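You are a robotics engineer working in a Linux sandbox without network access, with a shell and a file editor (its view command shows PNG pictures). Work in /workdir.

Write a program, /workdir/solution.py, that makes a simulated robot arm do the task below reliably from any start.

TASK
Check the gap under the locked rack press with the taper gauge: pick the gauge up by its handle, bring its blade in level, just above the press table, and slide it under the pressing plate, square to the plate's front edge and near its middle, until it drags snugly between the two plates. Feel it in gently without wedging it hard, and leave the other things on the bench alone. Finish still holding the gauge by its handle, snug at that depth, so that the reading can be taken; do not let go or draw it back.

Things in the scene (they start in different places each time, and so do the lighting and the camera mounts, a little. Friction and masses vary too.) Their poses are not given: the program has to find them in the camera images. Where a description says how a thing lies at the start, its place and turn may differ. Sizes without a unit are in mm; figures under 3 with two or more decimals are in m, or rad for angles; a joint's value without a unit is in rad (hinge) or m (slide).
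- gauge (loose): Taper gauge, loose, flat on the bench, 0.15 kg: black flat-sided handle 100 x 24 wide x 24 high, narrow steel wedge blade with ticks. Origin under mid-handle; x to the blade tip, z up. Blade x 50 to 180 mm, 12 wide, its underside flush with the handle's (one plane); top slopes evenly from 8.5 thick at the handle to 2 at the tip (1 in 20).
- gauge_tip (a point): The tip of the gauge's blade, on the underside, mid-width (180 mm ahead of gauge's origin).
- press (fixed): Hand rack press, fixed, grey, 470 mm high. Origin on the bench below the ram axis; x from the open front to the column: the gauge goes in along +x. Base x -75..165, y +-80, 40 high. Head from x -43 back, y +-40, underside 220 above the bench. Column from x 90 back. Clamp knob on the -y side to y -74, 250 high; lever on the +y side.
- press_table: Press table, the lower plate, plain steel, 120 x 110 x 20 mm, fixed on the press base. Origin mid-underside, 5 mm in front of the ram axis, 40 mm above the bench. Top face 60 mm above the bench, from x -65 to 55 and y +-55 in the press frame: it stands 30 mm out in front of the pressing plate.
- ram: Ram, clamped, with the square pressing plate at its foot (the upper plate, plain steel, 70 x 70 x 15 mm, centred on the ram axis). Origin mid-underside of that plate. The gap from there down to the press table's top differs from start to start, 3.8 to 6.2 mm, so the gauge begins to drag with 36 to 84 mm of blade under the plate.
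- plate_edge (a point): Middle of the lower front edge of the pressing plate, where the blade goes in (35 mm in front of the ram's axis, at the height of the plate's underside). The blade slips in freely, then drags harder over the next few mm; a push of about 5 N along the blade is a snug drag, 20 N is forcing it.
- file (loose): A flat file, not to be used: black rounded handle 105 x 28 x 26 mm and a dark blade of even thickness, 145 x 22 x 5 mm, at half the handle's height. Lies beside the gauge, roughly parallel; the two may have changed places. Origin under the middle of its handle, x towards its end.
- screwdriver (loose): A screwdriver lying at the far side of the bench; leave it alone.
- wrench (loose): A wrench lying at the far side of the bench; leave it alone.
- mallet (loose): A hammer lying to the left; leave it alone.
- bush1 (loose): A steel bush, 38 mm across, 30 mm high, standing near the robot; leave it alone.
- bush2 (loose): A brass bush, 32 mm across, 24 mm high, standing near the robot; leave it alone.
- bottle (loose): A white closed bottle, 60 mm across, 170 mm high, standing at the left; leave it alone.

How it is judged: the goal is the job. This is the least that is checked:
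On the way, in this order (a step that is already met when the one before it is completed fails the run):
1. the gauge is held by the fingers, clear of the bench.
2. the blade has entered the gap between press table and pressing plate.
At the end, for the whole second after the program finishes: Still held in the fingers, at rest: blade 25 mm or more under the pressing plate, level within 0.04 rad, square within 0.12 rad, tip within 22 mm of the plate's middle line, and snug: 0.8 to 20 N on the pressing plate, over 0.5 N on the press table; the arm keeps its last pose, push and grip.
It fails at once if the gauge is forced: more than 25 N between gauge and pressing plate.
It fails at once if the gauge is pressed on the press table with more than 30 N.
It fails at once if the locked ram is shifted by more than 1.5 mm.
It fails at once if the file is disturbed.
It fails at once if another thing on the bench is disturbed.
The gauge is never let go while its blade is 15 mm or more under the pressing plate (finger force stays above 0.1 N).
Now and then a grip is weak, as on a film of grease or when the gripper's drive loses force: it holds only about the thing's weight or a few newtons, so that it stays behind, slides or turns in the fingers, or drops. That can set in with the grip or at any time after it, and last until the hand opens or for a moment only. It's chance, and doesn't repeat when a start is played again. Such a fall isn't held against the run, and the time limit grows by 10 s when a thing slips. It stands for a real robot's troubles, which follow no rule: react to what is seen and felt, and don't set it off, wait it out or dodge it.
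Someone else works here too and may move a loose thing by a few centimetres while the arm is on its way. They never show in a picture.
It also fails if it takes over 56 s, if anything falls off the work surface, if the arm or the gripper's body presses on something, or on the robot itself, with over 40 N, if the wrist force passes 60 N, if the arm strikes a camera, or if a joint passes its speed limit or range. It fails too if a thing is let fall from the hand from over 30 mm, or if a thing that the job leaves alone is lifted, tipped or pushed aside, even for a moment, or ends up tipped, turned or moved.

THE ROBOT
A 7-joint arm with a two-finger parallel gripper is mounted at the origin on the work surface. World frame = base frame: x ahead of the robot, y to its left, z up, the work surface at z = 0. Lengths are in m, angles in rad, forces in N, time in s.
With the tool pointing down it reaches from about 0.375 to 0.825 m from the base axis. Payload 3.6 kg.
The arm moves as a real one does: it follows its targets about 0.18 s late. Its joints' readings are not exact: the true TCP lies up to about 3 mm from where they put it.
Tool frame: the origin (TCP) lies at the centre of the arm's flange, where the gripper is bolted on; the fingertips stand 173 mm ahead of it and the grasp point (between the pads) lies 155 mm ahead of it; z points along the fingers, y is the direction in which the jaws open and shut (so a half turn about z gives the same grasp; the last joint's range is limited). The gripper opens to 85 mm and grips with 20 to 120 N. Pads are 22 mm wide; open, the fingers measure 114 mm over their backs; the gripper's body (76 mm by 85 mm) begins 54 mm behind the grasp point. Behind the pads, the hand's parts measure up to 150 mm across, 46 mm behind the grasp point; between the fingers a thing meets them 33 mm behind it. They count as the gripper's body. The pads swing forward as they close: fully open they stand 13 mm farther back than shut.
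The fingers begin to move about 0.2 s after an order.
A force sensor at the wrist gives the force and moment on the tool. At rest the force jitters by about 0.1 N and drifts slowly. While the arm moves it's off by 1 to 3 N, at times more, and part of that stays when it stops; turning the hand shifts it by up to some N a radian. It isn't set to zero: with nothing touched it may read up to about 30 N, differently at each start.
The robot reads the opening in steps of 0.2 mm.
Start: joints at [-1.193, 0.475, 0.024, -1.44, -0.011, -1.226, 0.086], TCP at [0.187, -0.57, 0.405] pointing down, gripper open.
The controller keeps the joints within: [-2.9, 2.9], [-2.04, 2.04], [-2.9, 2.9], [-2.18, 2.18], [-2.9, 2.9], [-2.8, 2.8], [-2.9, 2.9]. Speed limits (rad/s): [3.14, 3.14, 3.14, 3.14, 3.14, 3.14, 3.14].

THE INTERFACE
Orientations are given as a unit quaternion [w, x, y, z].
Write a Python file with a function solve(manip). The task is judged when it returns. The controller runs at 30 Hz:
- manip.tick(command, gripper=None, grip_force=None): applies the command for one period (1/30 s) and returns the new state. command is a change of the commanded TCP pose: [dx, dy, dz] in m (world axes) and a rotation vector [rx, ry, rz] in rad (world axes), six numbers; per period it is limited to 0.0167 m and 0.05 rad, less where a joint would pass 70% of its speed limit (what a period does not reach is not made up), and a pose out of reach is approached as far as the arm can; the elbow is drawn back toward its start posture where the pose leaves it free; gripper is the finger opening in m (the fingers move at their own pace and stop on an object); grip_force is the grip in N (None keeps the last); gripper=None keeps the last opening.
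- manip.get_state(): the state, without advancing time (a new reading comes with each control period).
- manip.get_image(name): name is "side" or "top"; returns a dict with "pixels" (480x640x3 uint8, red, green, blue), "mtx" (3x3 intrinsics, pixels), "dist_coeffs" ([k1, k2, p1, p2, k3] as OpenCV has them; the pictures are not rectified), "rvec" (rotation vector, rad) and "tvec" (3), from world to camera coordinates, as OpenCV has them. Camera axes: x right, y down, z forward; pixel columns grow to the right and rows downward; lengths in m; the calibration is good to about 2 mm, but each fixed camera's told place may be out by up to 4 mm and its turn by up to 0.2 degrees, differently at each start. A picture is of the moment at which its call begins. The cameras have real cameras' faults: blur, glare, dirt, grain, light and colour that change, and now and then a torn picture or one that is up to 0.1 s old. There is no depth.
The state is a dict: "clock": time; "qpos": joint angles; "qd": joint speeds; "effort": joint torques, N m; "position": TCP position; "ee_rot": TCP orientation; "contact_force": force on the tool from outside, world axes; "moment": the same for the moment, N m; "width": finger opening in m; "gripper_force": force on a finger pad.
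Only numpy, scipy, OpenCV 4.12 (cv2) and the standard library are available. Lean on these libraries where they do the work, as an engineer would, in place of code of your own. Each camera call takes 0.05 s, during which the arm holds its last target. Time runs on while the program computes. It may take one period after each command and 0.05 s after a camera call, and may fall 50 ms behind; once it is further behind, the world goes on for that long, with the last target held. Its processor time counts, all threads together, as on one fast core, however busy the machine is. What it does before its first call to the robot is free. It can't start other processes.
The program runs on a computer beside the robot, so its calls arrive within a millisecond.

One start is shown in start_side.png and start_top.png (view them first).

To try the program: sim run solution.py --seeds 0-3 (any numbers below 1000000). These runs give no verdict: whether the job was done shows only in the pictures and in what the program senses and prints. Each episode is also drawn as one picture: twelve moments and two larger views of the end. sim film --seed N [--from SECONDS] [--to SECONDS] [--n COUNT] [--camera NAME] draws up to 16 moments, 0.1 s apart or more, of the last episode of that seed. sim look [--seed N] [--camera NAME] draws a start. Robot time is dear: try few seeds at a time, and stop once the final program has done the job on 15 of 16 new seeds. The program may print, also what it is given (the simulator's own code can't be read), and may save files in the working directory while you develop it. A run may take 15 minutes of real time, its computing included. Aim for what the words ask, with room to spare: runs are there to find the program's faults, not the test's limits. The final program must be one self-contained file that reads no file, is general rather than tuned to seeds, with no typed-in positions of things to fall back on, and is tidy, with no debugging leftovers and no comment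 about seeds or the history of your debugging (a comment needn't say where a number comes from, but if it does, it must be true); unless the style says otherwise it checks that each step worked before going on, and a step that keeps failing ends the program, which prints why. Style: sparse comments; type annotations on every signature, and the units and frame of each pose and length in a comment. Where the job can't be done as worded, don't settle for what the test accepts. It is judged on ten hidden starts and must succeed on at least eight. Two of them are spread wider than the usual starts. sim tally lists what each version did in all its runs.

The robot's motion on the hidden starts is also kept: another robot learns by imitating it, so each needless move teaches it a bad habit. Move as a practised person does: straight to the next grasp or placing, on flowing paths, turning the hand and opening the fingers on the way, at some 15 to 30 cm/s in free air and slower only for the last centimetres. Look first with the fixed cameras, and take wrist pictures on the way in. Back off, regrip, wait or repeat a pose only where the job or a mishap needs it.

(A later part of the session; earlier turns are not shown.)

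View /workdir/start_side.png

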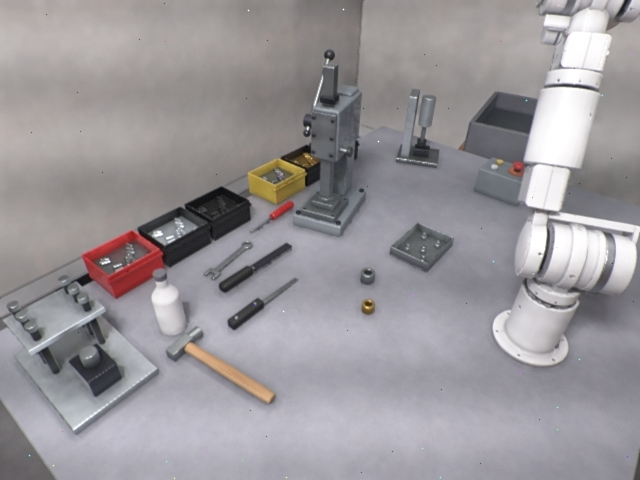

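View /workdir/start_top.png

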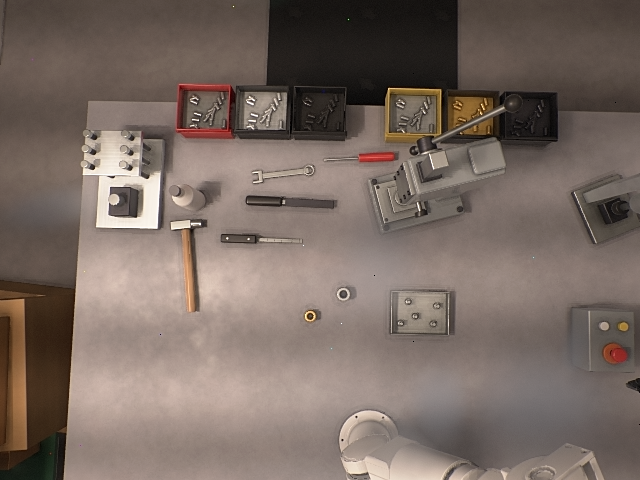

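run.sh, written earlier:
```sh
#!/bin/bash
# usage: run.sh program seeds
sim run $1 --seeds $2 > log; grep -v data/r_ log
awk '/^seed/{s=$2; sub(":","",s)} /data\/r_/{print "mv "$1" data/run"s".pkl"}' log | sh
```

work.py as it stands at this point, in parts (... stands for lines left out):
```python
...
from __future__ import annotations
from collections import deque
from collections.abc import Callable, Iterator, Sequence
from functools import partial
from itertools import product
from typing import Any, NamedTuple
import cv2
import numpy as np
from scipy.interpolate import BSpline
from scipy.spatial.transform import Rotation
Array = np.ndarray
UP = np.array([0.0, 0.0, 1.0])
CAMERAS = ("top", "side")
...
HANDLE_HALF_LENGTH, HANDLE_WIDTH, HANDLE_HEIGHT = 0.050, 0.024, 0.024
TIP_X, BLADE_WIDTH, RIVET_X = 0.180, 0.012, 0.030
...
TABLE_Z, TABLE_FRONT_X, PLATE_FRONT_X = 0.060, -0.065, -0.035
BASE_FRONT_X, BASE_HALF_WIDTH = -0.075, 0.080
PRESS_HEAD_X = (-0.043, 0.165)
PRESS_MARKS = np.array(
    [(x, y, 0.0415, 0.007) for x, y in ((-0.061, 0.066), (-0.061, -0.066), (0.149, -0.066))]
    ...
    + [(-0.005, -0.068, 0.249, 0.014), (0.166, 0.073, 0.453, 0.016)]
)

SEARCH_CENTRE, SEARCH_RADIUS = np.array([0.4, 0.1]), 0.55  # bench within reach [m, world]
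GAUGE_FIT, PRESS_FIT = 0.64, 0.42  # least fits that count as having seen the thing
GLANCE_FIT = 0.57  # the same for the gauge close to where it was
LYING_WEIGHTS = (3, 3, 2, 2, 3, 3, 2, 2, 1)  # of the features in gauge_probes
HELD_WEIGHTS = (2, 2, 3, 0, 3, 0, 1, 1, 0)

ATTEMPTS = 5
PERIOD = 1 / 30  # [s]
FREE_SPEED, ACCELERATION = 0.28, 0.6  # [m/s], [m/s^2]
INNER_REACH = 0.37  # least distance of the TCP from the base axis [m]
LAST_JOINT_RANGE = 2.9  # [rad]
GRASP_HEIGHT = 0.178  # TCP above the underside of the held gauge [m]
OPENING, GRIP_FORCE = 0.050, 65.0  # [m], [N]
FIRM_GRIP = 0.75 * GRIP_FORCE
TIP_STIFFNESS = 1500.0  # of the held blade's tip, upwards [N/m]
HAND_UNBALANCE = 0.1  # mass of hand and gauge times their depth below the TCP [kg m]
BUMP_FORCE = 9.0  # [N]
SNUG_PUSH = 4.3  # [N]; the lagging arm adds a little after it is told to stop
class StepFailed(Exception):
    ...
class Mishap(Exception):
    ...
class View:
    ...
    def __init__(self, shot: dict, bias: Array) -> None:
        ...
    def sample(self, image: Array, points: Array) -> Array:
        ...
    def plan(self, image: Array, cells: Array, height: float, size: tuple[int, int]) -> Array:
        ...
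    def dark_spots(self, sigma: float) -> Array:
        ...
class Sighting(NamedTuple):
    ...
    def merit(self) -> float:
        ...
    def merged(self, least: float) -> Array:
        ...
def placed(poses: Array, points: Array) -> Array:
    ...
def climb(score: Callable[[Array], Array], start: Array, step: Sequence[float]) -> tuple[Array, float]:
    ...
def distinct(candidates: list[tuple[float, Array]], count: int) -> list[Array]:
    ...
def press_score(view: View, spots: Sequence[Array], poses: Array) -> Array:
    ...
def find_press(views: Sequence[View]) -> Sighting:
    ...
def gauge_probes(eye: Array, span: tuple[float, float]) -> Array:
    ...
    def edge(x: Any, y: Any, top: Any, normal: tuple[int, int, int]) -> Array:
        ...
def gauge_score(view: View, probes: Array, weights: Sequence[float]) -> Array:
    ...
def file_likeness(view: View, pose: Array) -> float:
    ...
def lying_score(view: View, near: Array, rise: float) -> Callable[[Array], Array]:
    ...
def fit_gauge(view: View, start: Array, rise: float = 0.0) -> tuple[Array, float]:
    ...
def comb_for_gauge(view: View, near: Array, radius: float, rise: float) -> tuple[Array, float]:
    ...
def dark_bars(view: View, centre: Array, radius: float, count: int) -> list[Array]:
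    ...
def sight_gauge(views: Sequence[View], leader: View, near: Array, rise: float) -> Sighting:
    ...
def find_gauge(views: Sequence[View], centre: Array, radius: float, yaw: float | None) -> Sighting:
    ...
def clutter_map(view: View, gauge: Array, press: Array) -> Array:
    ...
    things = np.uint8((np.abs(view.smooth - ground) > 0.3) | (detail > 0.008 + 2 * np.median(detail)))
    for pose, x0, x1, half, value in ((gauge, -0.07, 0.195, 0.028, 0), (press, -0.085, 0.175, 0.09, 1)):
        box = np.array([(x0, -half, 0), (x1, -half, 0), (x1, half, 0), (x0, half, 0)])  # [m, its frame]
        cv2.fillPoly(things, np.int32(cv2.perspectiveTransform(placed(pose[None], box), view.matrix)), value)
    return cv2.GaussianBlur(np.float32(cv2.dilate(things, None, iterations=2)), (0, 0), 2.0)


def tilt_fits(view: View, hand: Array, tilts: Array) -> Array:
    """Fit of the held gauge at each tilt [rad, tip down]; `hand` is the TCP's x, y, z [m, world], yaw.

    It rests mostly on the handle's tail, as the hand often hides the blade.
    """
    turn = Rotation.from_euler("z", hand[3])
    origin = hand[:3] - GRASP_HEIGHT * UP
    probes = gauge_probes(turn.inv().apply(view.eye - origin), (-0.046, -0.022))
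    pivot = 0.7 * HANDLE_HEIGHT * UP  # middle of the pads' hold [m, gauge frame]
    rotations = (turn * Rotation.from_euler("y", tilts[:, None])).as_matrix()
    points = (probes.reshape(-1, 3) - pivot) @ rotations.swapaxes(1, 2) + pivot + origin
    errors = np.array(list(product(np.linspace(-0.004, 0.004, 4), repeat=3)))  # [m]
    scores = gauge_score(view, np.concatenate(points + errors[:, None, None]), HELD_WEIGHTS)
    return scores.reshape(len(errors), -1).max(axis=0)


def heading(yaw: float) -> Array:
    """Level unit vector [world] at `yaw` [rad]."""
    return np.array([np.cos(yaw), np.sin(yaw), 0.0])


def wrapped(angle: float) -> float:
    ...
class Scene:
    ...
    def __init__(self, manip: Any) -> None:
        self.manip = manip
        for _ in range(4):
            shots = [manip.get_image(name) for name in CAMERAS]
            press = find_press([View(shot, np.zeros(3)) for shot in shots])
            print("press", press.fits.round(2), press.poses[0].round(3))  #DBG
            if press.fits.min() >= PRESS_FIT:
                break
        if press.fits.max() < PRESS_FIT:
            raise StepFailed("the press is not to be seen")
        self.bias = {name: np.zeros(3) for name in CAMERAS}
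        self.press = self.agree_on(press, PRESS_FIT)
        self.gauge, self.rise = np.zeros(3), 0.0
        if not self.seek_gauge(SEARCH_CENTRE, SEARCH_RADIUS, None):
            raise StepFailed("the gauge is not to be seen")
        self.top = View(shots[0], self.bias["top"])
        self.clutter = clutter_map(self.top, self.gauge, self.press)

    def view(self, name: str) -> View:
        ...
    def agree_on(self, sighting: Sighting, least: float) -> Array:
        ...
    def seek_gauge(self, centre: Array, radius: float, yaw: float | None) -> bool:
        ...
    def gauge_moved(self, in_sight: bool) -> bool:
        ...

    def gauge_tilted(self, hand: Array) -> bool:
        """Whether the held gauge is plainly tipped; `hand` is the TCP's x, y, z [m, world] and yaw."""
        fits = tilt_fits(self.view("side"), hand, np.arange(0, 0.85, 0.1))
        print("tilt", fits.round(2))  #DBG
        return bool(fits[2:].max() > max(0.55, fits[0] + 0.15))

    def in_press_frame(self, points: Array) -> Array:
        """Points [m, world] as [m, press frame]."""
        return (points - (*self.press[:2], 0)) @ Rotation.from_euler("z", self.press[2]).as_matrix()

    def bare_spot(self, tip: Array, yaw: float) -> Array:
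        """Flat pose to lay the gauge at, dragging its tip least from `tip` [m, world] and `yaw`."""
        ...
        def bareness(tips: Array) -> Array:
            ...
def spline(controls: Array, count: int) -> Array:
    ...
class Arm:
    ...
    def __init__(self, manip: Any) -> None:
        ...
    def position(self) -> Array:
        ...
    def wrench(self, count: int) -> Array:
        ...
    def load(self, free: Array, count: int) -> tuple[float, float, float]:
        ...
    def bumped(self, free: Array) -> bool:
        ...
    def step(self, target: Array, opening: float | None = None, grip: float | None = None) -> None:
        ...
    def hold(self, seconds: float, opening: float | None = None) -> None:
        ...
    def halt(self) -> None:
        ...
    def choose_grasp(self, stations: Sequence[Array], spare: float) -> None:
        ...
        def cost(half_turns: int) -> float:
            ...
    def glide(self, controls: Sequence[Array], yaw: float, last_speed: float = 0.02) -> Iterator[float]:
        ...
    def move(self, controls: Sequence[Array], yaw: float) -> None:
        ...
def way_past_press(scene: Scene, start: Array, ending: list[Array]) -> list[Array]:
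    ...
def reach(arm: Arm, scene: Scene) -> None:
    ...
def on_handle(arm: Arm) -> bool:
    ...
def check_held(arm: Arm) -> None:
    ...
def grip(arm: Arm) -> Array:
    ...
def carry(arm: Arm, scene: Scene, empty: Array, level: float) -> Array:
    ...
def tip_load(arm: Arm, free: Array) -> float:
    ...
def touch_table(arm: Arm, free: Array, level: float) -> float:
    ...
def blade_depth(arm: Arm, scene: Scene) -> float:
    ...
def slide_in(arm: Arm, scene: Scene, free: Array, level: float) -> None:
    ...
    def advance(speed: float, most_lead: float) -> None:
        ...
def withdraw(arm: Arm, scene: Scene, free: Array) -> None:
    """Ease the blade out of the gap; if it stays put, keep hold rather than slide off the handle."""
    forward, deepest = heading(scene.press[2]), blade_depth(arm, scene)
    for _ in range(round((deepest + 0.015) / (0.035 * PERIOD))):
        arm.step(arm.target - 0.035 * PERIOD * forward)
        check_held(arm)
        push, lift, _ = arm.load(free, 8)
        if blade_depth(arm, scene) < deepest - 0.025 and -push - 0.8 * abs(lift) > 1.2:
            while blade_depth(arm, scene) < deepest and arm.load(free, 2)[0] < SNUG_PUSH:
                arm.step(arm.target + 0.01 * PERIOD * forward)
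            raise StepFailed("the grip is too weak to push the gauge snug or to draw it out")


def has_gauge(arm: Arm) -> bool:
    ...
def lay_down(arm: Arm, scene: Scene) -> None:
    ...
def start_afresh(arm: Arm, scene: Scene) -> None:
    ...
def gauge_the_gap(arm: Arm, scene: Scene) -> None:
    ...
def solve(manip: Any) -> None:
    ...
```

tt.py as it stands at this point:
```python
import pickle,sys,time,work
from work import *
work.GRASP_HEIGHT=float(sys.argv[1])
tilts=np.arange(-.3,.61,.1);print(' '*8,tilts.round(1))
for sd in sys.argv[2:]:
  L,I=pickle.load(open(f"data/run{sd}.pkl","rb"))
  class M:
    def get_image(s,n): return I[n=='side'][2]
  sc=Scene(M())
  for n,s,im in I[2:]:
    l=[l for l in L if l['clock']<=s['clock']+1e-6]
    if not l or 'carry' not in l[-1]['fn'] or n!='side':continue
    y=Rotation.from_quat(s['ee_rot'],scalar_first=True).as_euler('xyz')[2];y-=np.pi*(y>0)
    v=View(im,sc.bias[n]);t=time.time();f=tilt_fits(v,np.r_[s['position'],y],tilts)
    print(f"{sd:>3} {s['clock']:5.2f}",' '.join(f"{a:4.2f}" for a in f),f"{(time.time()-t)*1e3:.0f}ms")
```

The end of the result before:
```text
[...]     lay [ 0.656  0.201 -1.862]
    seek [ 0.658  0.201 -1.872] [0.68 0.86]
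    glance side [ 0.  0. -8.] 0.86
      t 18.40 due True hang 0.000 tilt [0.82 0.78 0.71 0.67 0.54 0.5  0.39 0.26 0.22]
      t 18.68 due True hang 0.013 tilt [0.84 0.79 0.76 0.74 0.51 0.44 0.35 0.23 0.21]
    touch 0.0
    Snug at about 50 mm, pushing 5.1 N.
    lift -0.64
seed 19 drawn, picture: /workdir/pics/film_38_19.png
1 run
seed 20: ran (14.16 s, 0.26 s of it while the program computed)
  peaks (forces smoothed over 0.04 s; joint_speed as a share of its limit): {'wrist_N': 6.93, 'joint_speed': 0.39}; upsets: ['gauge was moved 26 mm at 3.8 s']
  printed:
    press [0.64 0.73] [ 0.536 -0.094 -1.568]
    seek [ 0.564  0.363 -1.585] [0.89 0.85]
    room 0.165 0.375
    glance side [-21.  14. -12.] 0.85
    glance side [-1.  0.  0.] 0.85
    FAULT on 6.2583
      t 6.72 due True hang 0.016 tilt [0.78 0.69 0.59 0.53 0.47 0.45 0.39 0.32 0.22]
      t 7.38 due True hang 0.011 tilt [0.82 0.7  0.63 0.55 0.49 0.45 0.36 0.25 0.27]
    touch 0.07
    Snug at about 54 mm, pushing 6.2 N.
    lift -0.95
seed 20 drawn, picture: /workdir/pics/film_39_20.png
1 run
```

```bash
cd /workdir; cat work.py logtail.py > dev.py; cat >> dev.py <<'E'
_n=[0,0]
_grip=grip
def grip(arm):
    _n[0]+=1
    if _n[0]>1: return _grip(arm)
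    ay=heading(arm.yaw+np.pi/2);ang=-.33
    def sweep(a0,a1,z0,z1):
        P=lambda u:Rotation.from_rotvec(ay*(a0+(a1-a0)*u)).apply([0,0,.162])+UP*(z0+(z1-z0)*u)
        for i in range(20): arm.manip.tick(np.r_[P((i+1)/20)-P(i/20),ay*(a1-a0)/20])
    sweep(0,ang,0,.003);arm.hold(.2);_grip(arm);sweep(ang,0,.003,.075);arm.target=arm.target+.075*UP;arm.hold(.3)
    print("TILTED?",_sc[0].gauge_tilted(arm.trail[-1]))
    for left in arm.glide([arm.target+.07*heading(arm.yaw)],_sc[0].press[2]):
        if .02<left<.026: print("TILTED moving?",_sc[0].gauge_tilted(arm.trail[-1]))
    raise Mishap("staged")
_sc=[];_reach=reach
def reach(a,s): _sc.append(s);_reach(a,s)
_slide=slide_in
def slide_in(a,s,f,l):
    _slide(a,s,f,l);_n[1]+=1
    if _n[1]==1: withdraw(a,s,f);raise Mishap("staged withdrawal")
E
./run.sh dev.py 21; python3 - <<'E'
import pickle,numpy as np
L,I=pickle.load(open("data/run21.pkl","rb"))
f0=np.mean([s['contact_force'] for s in L if 'touch' in s['fn']][:5],0)
print(np.round([s['contact_force']-f0 for s in L if 'withdraw' in s['fn']][::5],1).tolist())
E
sim tally | tail -12
```

```text
seed 21: ran (39.19 s, 0.56 s of it while the program computed)
  peaks (forces smoothed over 0.04 s; joint_speed as a share of its limit): {'wrist_N': 12.42, 'joint_speed': 0.26}
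  printed:
    press [0.57 0.63] [ 0.571 -0.031 -1.81 ]
    seek [ 0.605  0.33  -1.285] [0.94 0.93]
    room 0.184 0.372
    glance side [-1. -1. 16.] 0.91
    glance side [ 1.  1. -8.] 0.5
    tilt [0.55 0.56 0.53 0.53 0.42 0.37 0.32 0.29 0.27]
    TILTED? False
    tilt [0.57 0.46 0.48 0.46 0.45 0.4  0.37 0.29 0.25]
    TILTED moving? False
    tilt [0.58 0.41 0.43 0.5  0.46 0.4  0.36 0.33 0.33]
    TILTED moving? False
    tilt [0.56 0.42 0.48 0.54 0.4  0.39 0.32 0.26 0.32]
    TILTED moving? False
    Mishap at 9.2 s: staged.
    lay [ 0.507  0.277 -1.409]
    seek [ 0.505  0.274 -1.413] [0.62 0.91]
    glance side [ 0.  1. -8.] 0.91
      t 15.62 due True hang 0.033 tilt [0.8  0.67 0.6  0.5  0.48 0.39 0.35 0.33 0.26]
      t 16.01 due True hang 0.032 tilt [0.79 0.69 0.57 0.48 0.46 0.38 0.38 0.28 0.19]
    touch -0.25
    Mishap at 24.8 s: staged withdrawal.
    lay [ 0.604  0.258 -1.661]
    seek [ 0.599  0.258 -1.645] [0.65 0.92]
    glance side [-1.  0. -4.] 0.93
      t 31.32 due True hang 0.020 tilt [0.67 0.55 0.48 0.44 0.39 0.32 0.22 0.25 0.31]
      t 31.61 due True hang 0.025 tilt [0.76 0.58 0.47 0.42 0.37 0.27 0.18 0.16 0.17]
    touch -0.31
    Snug at about 66 mm, pushing 5.1 N.
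    lift -1.41
seed 21 drawn, picture: /workdir/pics/film_40_21.png
1 run
[[2.0, 4.8, 0.7], [2.2, 3.0, -1.6], [-0.4, -1.0, -7.2], [-2.9, -8.3, -8.4], [1.2, 0.0, 0.0], [-0.1, 0.1, 0.1], [-0.3, -0.3, 0.1], [-0.3, -0.2, -0.1], [-0.2, 0.2, 0.3], [-0.3, 0.1, 0.3], [-0.3, 0.2, 0.5], [-0.4, 0.5, 0.0], [-0.2, -0.1, 0.2], [0.4, -0.2, 0.6], [-0.3, 0.3, -0.0]]
version 6, dev.py: 2 runs, on seeds 5,8; peak wrist force 31 N, highest fall 0 mm, largest shift of a thing to be left alone 0 mm
version 7, dev.py: 1 runs, on seeds 13; peak wrist force 5 N, highest fall 0 mm, largest shift of a thing to be left alone 0 mm
version 8, dev.py: 1 runs, on seeds 14; peak wrist force 6 N, highest fall 0 mm, largest shift of a thing to be left alone 0 mm
version 9, dev.py: 1 runs, on seeds 15; peak wrist force 9 N, highest fall 50 mm, largest shift of a thing to be left alone 0 mm
version 10, dev.py: 1 runs, on seeds 16; peak wrist force 3 N, highest fall 0 mm, largest shift of a thing to be left alone 0 mm
version 11, dev.py: 1 runs, on seeds 17; peak wrist force 7 N, highest fall 0 mm, largest shift of a thing to be left alone 0 mm
version 12, dev.py: 1 runs, on seeds 16; peak wrist force 63 N, highest fall 14 mm, largest shift of a thing to be left alone 0 mm
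version 13, dev.py: 1 runs, on seeds 18; peak wrist force 10 N, highest fall 22 mm, largest shift of a thing to be left alone 14 mm
version 14, dev.py: 1 runs, on seeds 19; peak wrist force 6 N, highest fall 24 mm, largest shift of a thing to be left alone 0 mm
version 15, dev.py: 1 runs, on seeds 20; peak wrist force 7 N, highest fall 0 mm, largest shift of a thing to be left alone 0 mm
version 16, dev.py: 1 runs, on seeds 21; peak wrist force 12 N, highest fall 0 mm, largest shift of a thing to be left alone 0 mm
The program as it stands hasn't run.
```

```bash
cd /workdir; cp data/run21.pkl data/run21t.pkl; python3 - <<'E'
import pickle
from work import *
L,I=pickle.load(open("data/run21.pkl","rb"))
class M:
    def get_image(s,n): return I[n=='side'][2]
sc=Scene(M());T=[];U=[]
for k in 4,7,11:
    n,s,im=I[k];v=View(im,sc.bias[n]);y=Rotation.from_quat(s['ee_rot'],scalar_first=True).as_euler('xyz');print(s['clock'],y,s['position'])
    g=s['position']-UP*GRASP_HEIGHT;pr=lambda P:cv2.perspectiveTransform(np.float32([P]),v.matrix)[0]
    o=(pr([g+heading(y[2])*.04])[0]-45).astype(int)
    a=cv2.cvtColor(cv2.resize(np.uint8((np.exp(v.image)-15).clip(0,255))[o[1]:o[1]+90,o[0]:o[0]+90],None,fx=6,fy=6,interpolation=cv2.INTER_CUBIC),8);U.append(a.copy())
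    for t,c in(0,(0,255,0)),(.33,(0,0,255)):
        P=np.array([[-.05,.012,0],[-.05,-.012,0],[-.03,0,.024],[.18,0,0]])-UP*.017
        for u in pr(Rotation.from_euler('yz',[t,y[2]]).apply(P)+g+UP*.017): cv2.circle(a,np.int32((u-o+.5)*6),3,c,-1)
    T.append(a)
cv2.imwrite('a.png',np.vstack([np.hstack(U),np.hstack(T)]))
E
```

View /workdir/a.png

```text
press [0.57 0.63] [ 0.571 -0.031 -1.81 ]
seek [ 0.605  0.33  -1.281] [0.94 0.93]
4.3167 [ 3.13904903e+00 -3.51111175e-04 -1.28694683e+00] [0.54929685 0.27850761 0.32984024]
8.5333 [ 3.13635780e+00  1.34492784e-03 -1.46854814e+00] [0.61437702 0.29418348 0.25384833]
13.1667 [ 3.13734037e+00  1.51376519e-03 -1.41033756e+00] [0.50488211 0.27678643 0.28528109]
```

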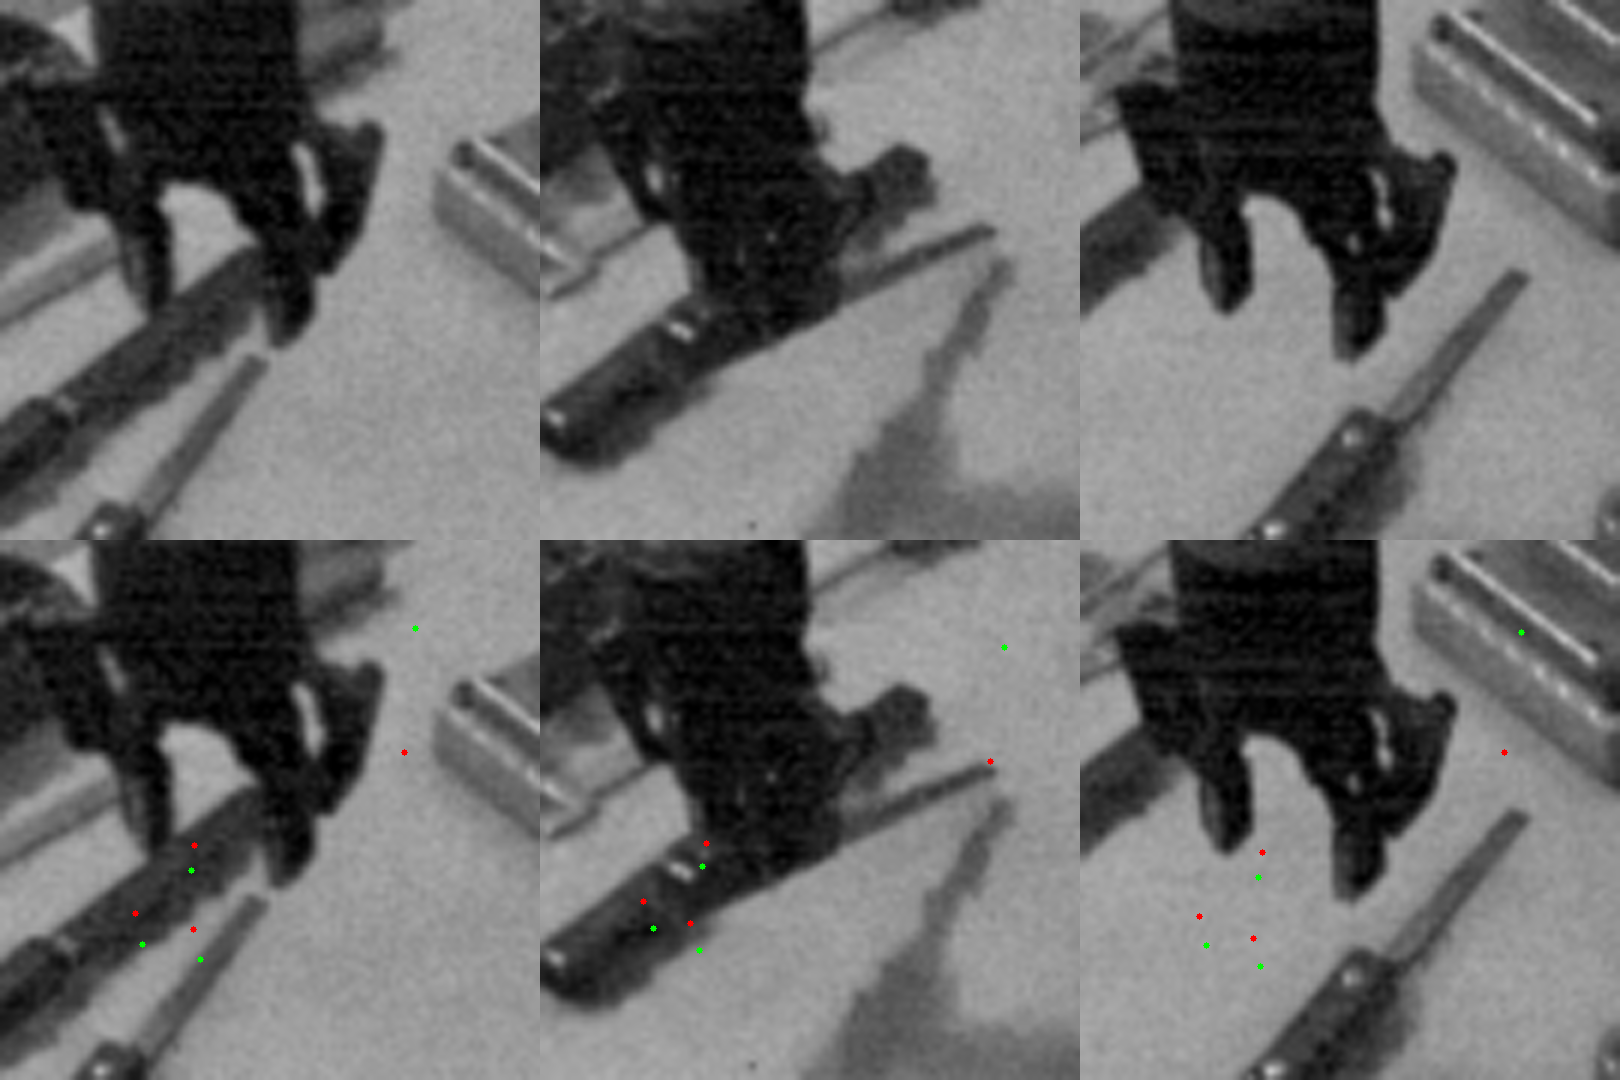

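```bash
cd /workdir; python3 - <<'E'
s=open('work.py').read()
def rep(a,b):
    global s
    assert s.count(a)==1,(a,s.count(a)); s=s.replace(a,b)
a=s.index("def tilt_fits");b=s.index("def heading")
s=s[:a]+'''def tilt_fits(view: View, background: Array, hand: Array, tilts: Array) -> Array:
    """Fit of the held gauge at each tilt [rad, tip down]; `hand` is the TCP's x, y, z [m, world], yaw.

    Both the handle's tail and the blade count, as either may be hard to see.
    """
    turn = Rotation.from_euler("z", hand[3])
    origin = hand[:3] - GRASP_HEIGHT * UP
    pivot = 0.65 * HANDLE_HEIGHT * UP  # middle of the pads' hold [m, gauge frame]
    rotations = (turn * Rotation.from_euler("y", tilts[:, None])).as_matrix().swapaxes(1, 2)
    errors = np.array(list(product(np.linspace(-0.004, 0.004, 4), repeat=3)))  # [m, world]

    def guesses(points: Array) -> Array:
        return np.concatenate((points.reshape(-1, 3) - pivot) @ rotations + pivot + origin + errors[:, None, None])

    probes = gauge_probes(turn.inv().apply(view.eye - origin), (-0.046, -0.022))
    tail = gauge_score(view, guesses(probes), TAIL_WEIGHTS)
    lines = np.array([(x, y, 0.003) for y in (-0.013, 0, 0.013) for x in np.linspace(0.08, 0.172, 20)])
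    right, middle, left = np.split(view.sample(view.smooth - background, guesses(lines)), 3, axis=1)
    ridge = middle - np.clip(middle, np.minimum(left, right), np.maximum(left, right))
    blade = np.abs(np.tanh(ridge / 0.1).mean(axis=1))
    return (tail + 0.6 * blade).reshape(len(errors), -1).max(axis=0)


'''+s[b:]
rep("HELD_WEIGHTS = (2, 2, 3, 0, 3, 0, 1, 1, 0)","TAIL_WEIGHTS = (2, 2, 3, 0, 3, 0, 0, 0, 0)")
a=s.index("        fits = tilt_fits(");b=s.index("    def in_press_frame")
s=s[:a]+'''        tilts = np.arange(0, 0.8, 0.04)  # [rad]
        fits = tilt_fits(self.view("side"), self.side.smooth, hand, tilts)
        print("tilt", round(fits[tilts > 0.18].max() - fits[tilts < 0.1].max(), 2))  #DBG
        return bool(fits[tilts > 0.18].max() > fits[tilts < 0.1].max() + 0.18)

'''+s[b:]
rep('''self.top = View(shots[0], self.bias["top"])''','''self.top, self.side = (View(shot, self.bias[name]) for name, shot in zip(CAMERAS, shots))''')
rep('''    for _ in range(round((deepest + 0.015) / (0.035 * PERIOD))):
        arm.step(arm.target - 0.035 * PERIOD * forward)
''','''    for _ in range(round(8 / PERIOD)):
        if blade_depth(arm, scene) < -0.005:
            return
        speed = np.interp(deepest - blade_depth(arm, scene), (0.003, 0.010), (0.008, 0.04))
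        arm.step(arm.target - speed * PERIOD * forward)
''')
open('work.py','w').write(s)
E
cat > tt.py <<'E'
import pickle,sys,time,work,io,contextlib
from work import *
tilts=np.arange(0,.8,.04)
for sd in "5 7 9 10 11 12a 12 13 14 15 16b 17 19 20 21t".split():
  L,I=pickle.load(open(f"data/run{sd}.pkl","rb"));work.GRASP_HEIGHT=min(l['position'][2] for l in L)+.0003
  class M:
    def get_image(s,n): return I[n=='side'][2]
  with contextlib.redirect_stdout(io.StringIO()): sc=Scene(M())
  o=[]
  for n,s,im in I[2:]:
    l=[l for l in L if l['clock']<=s['clock']+1e-6]
    if not l or n!='side' or not('carry' in l[-1]['fn'] or sd=='21t' and 7<s['clock']<9.3):continue
    y=Rotation.from_quat(s['ee_rot'],scalar_first=True).as_euler('xyz')[2];y-=np.pi*(y>0)
    v=View(im,sc.bias[n]);t=time.time();f=tilt_fits(v,sc.side.smooth,np.r_[s['position'],y],tilts);t=time.time()-t
    o.append(f"{f[tilts>.18].max()-f[tilts<.1].max():5.2f}")
  print(sd,*o,f"{t*1e3:.0f}ms")
E
python3 tt.py
```

```text
5 -0.49 -0.09 6ms
7 -0.27 -0.55 -0.52 5ms
9 -0.27 -0.23 6ms
10 -0.22 -0.24 6ms
11  0.00 -0.02 -0.47 7ms
12a  0.21 -0.01 -0.44 -0.52 -0.26 -0.28 6ms
12  0.06 -0.05 -0.17 -0.02 -0.15 -0.49 7ms
13 -0.13 -0.49 -0.18 6ms
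14 -0.58 -0.56 5ms
15 -0.44 -0.70 -0.65 5ms
16b -0.45 -0.62 7ms
17 -0.41 -0.27 5ms
19 -0.13 -0.19 -0.18 -0.29 6ms
20 -0.39 -0.65 7ms
21t  0.26  0.41  0.44  0.36 -0.71 -0.58 -0.69 -0.66 7ms
```

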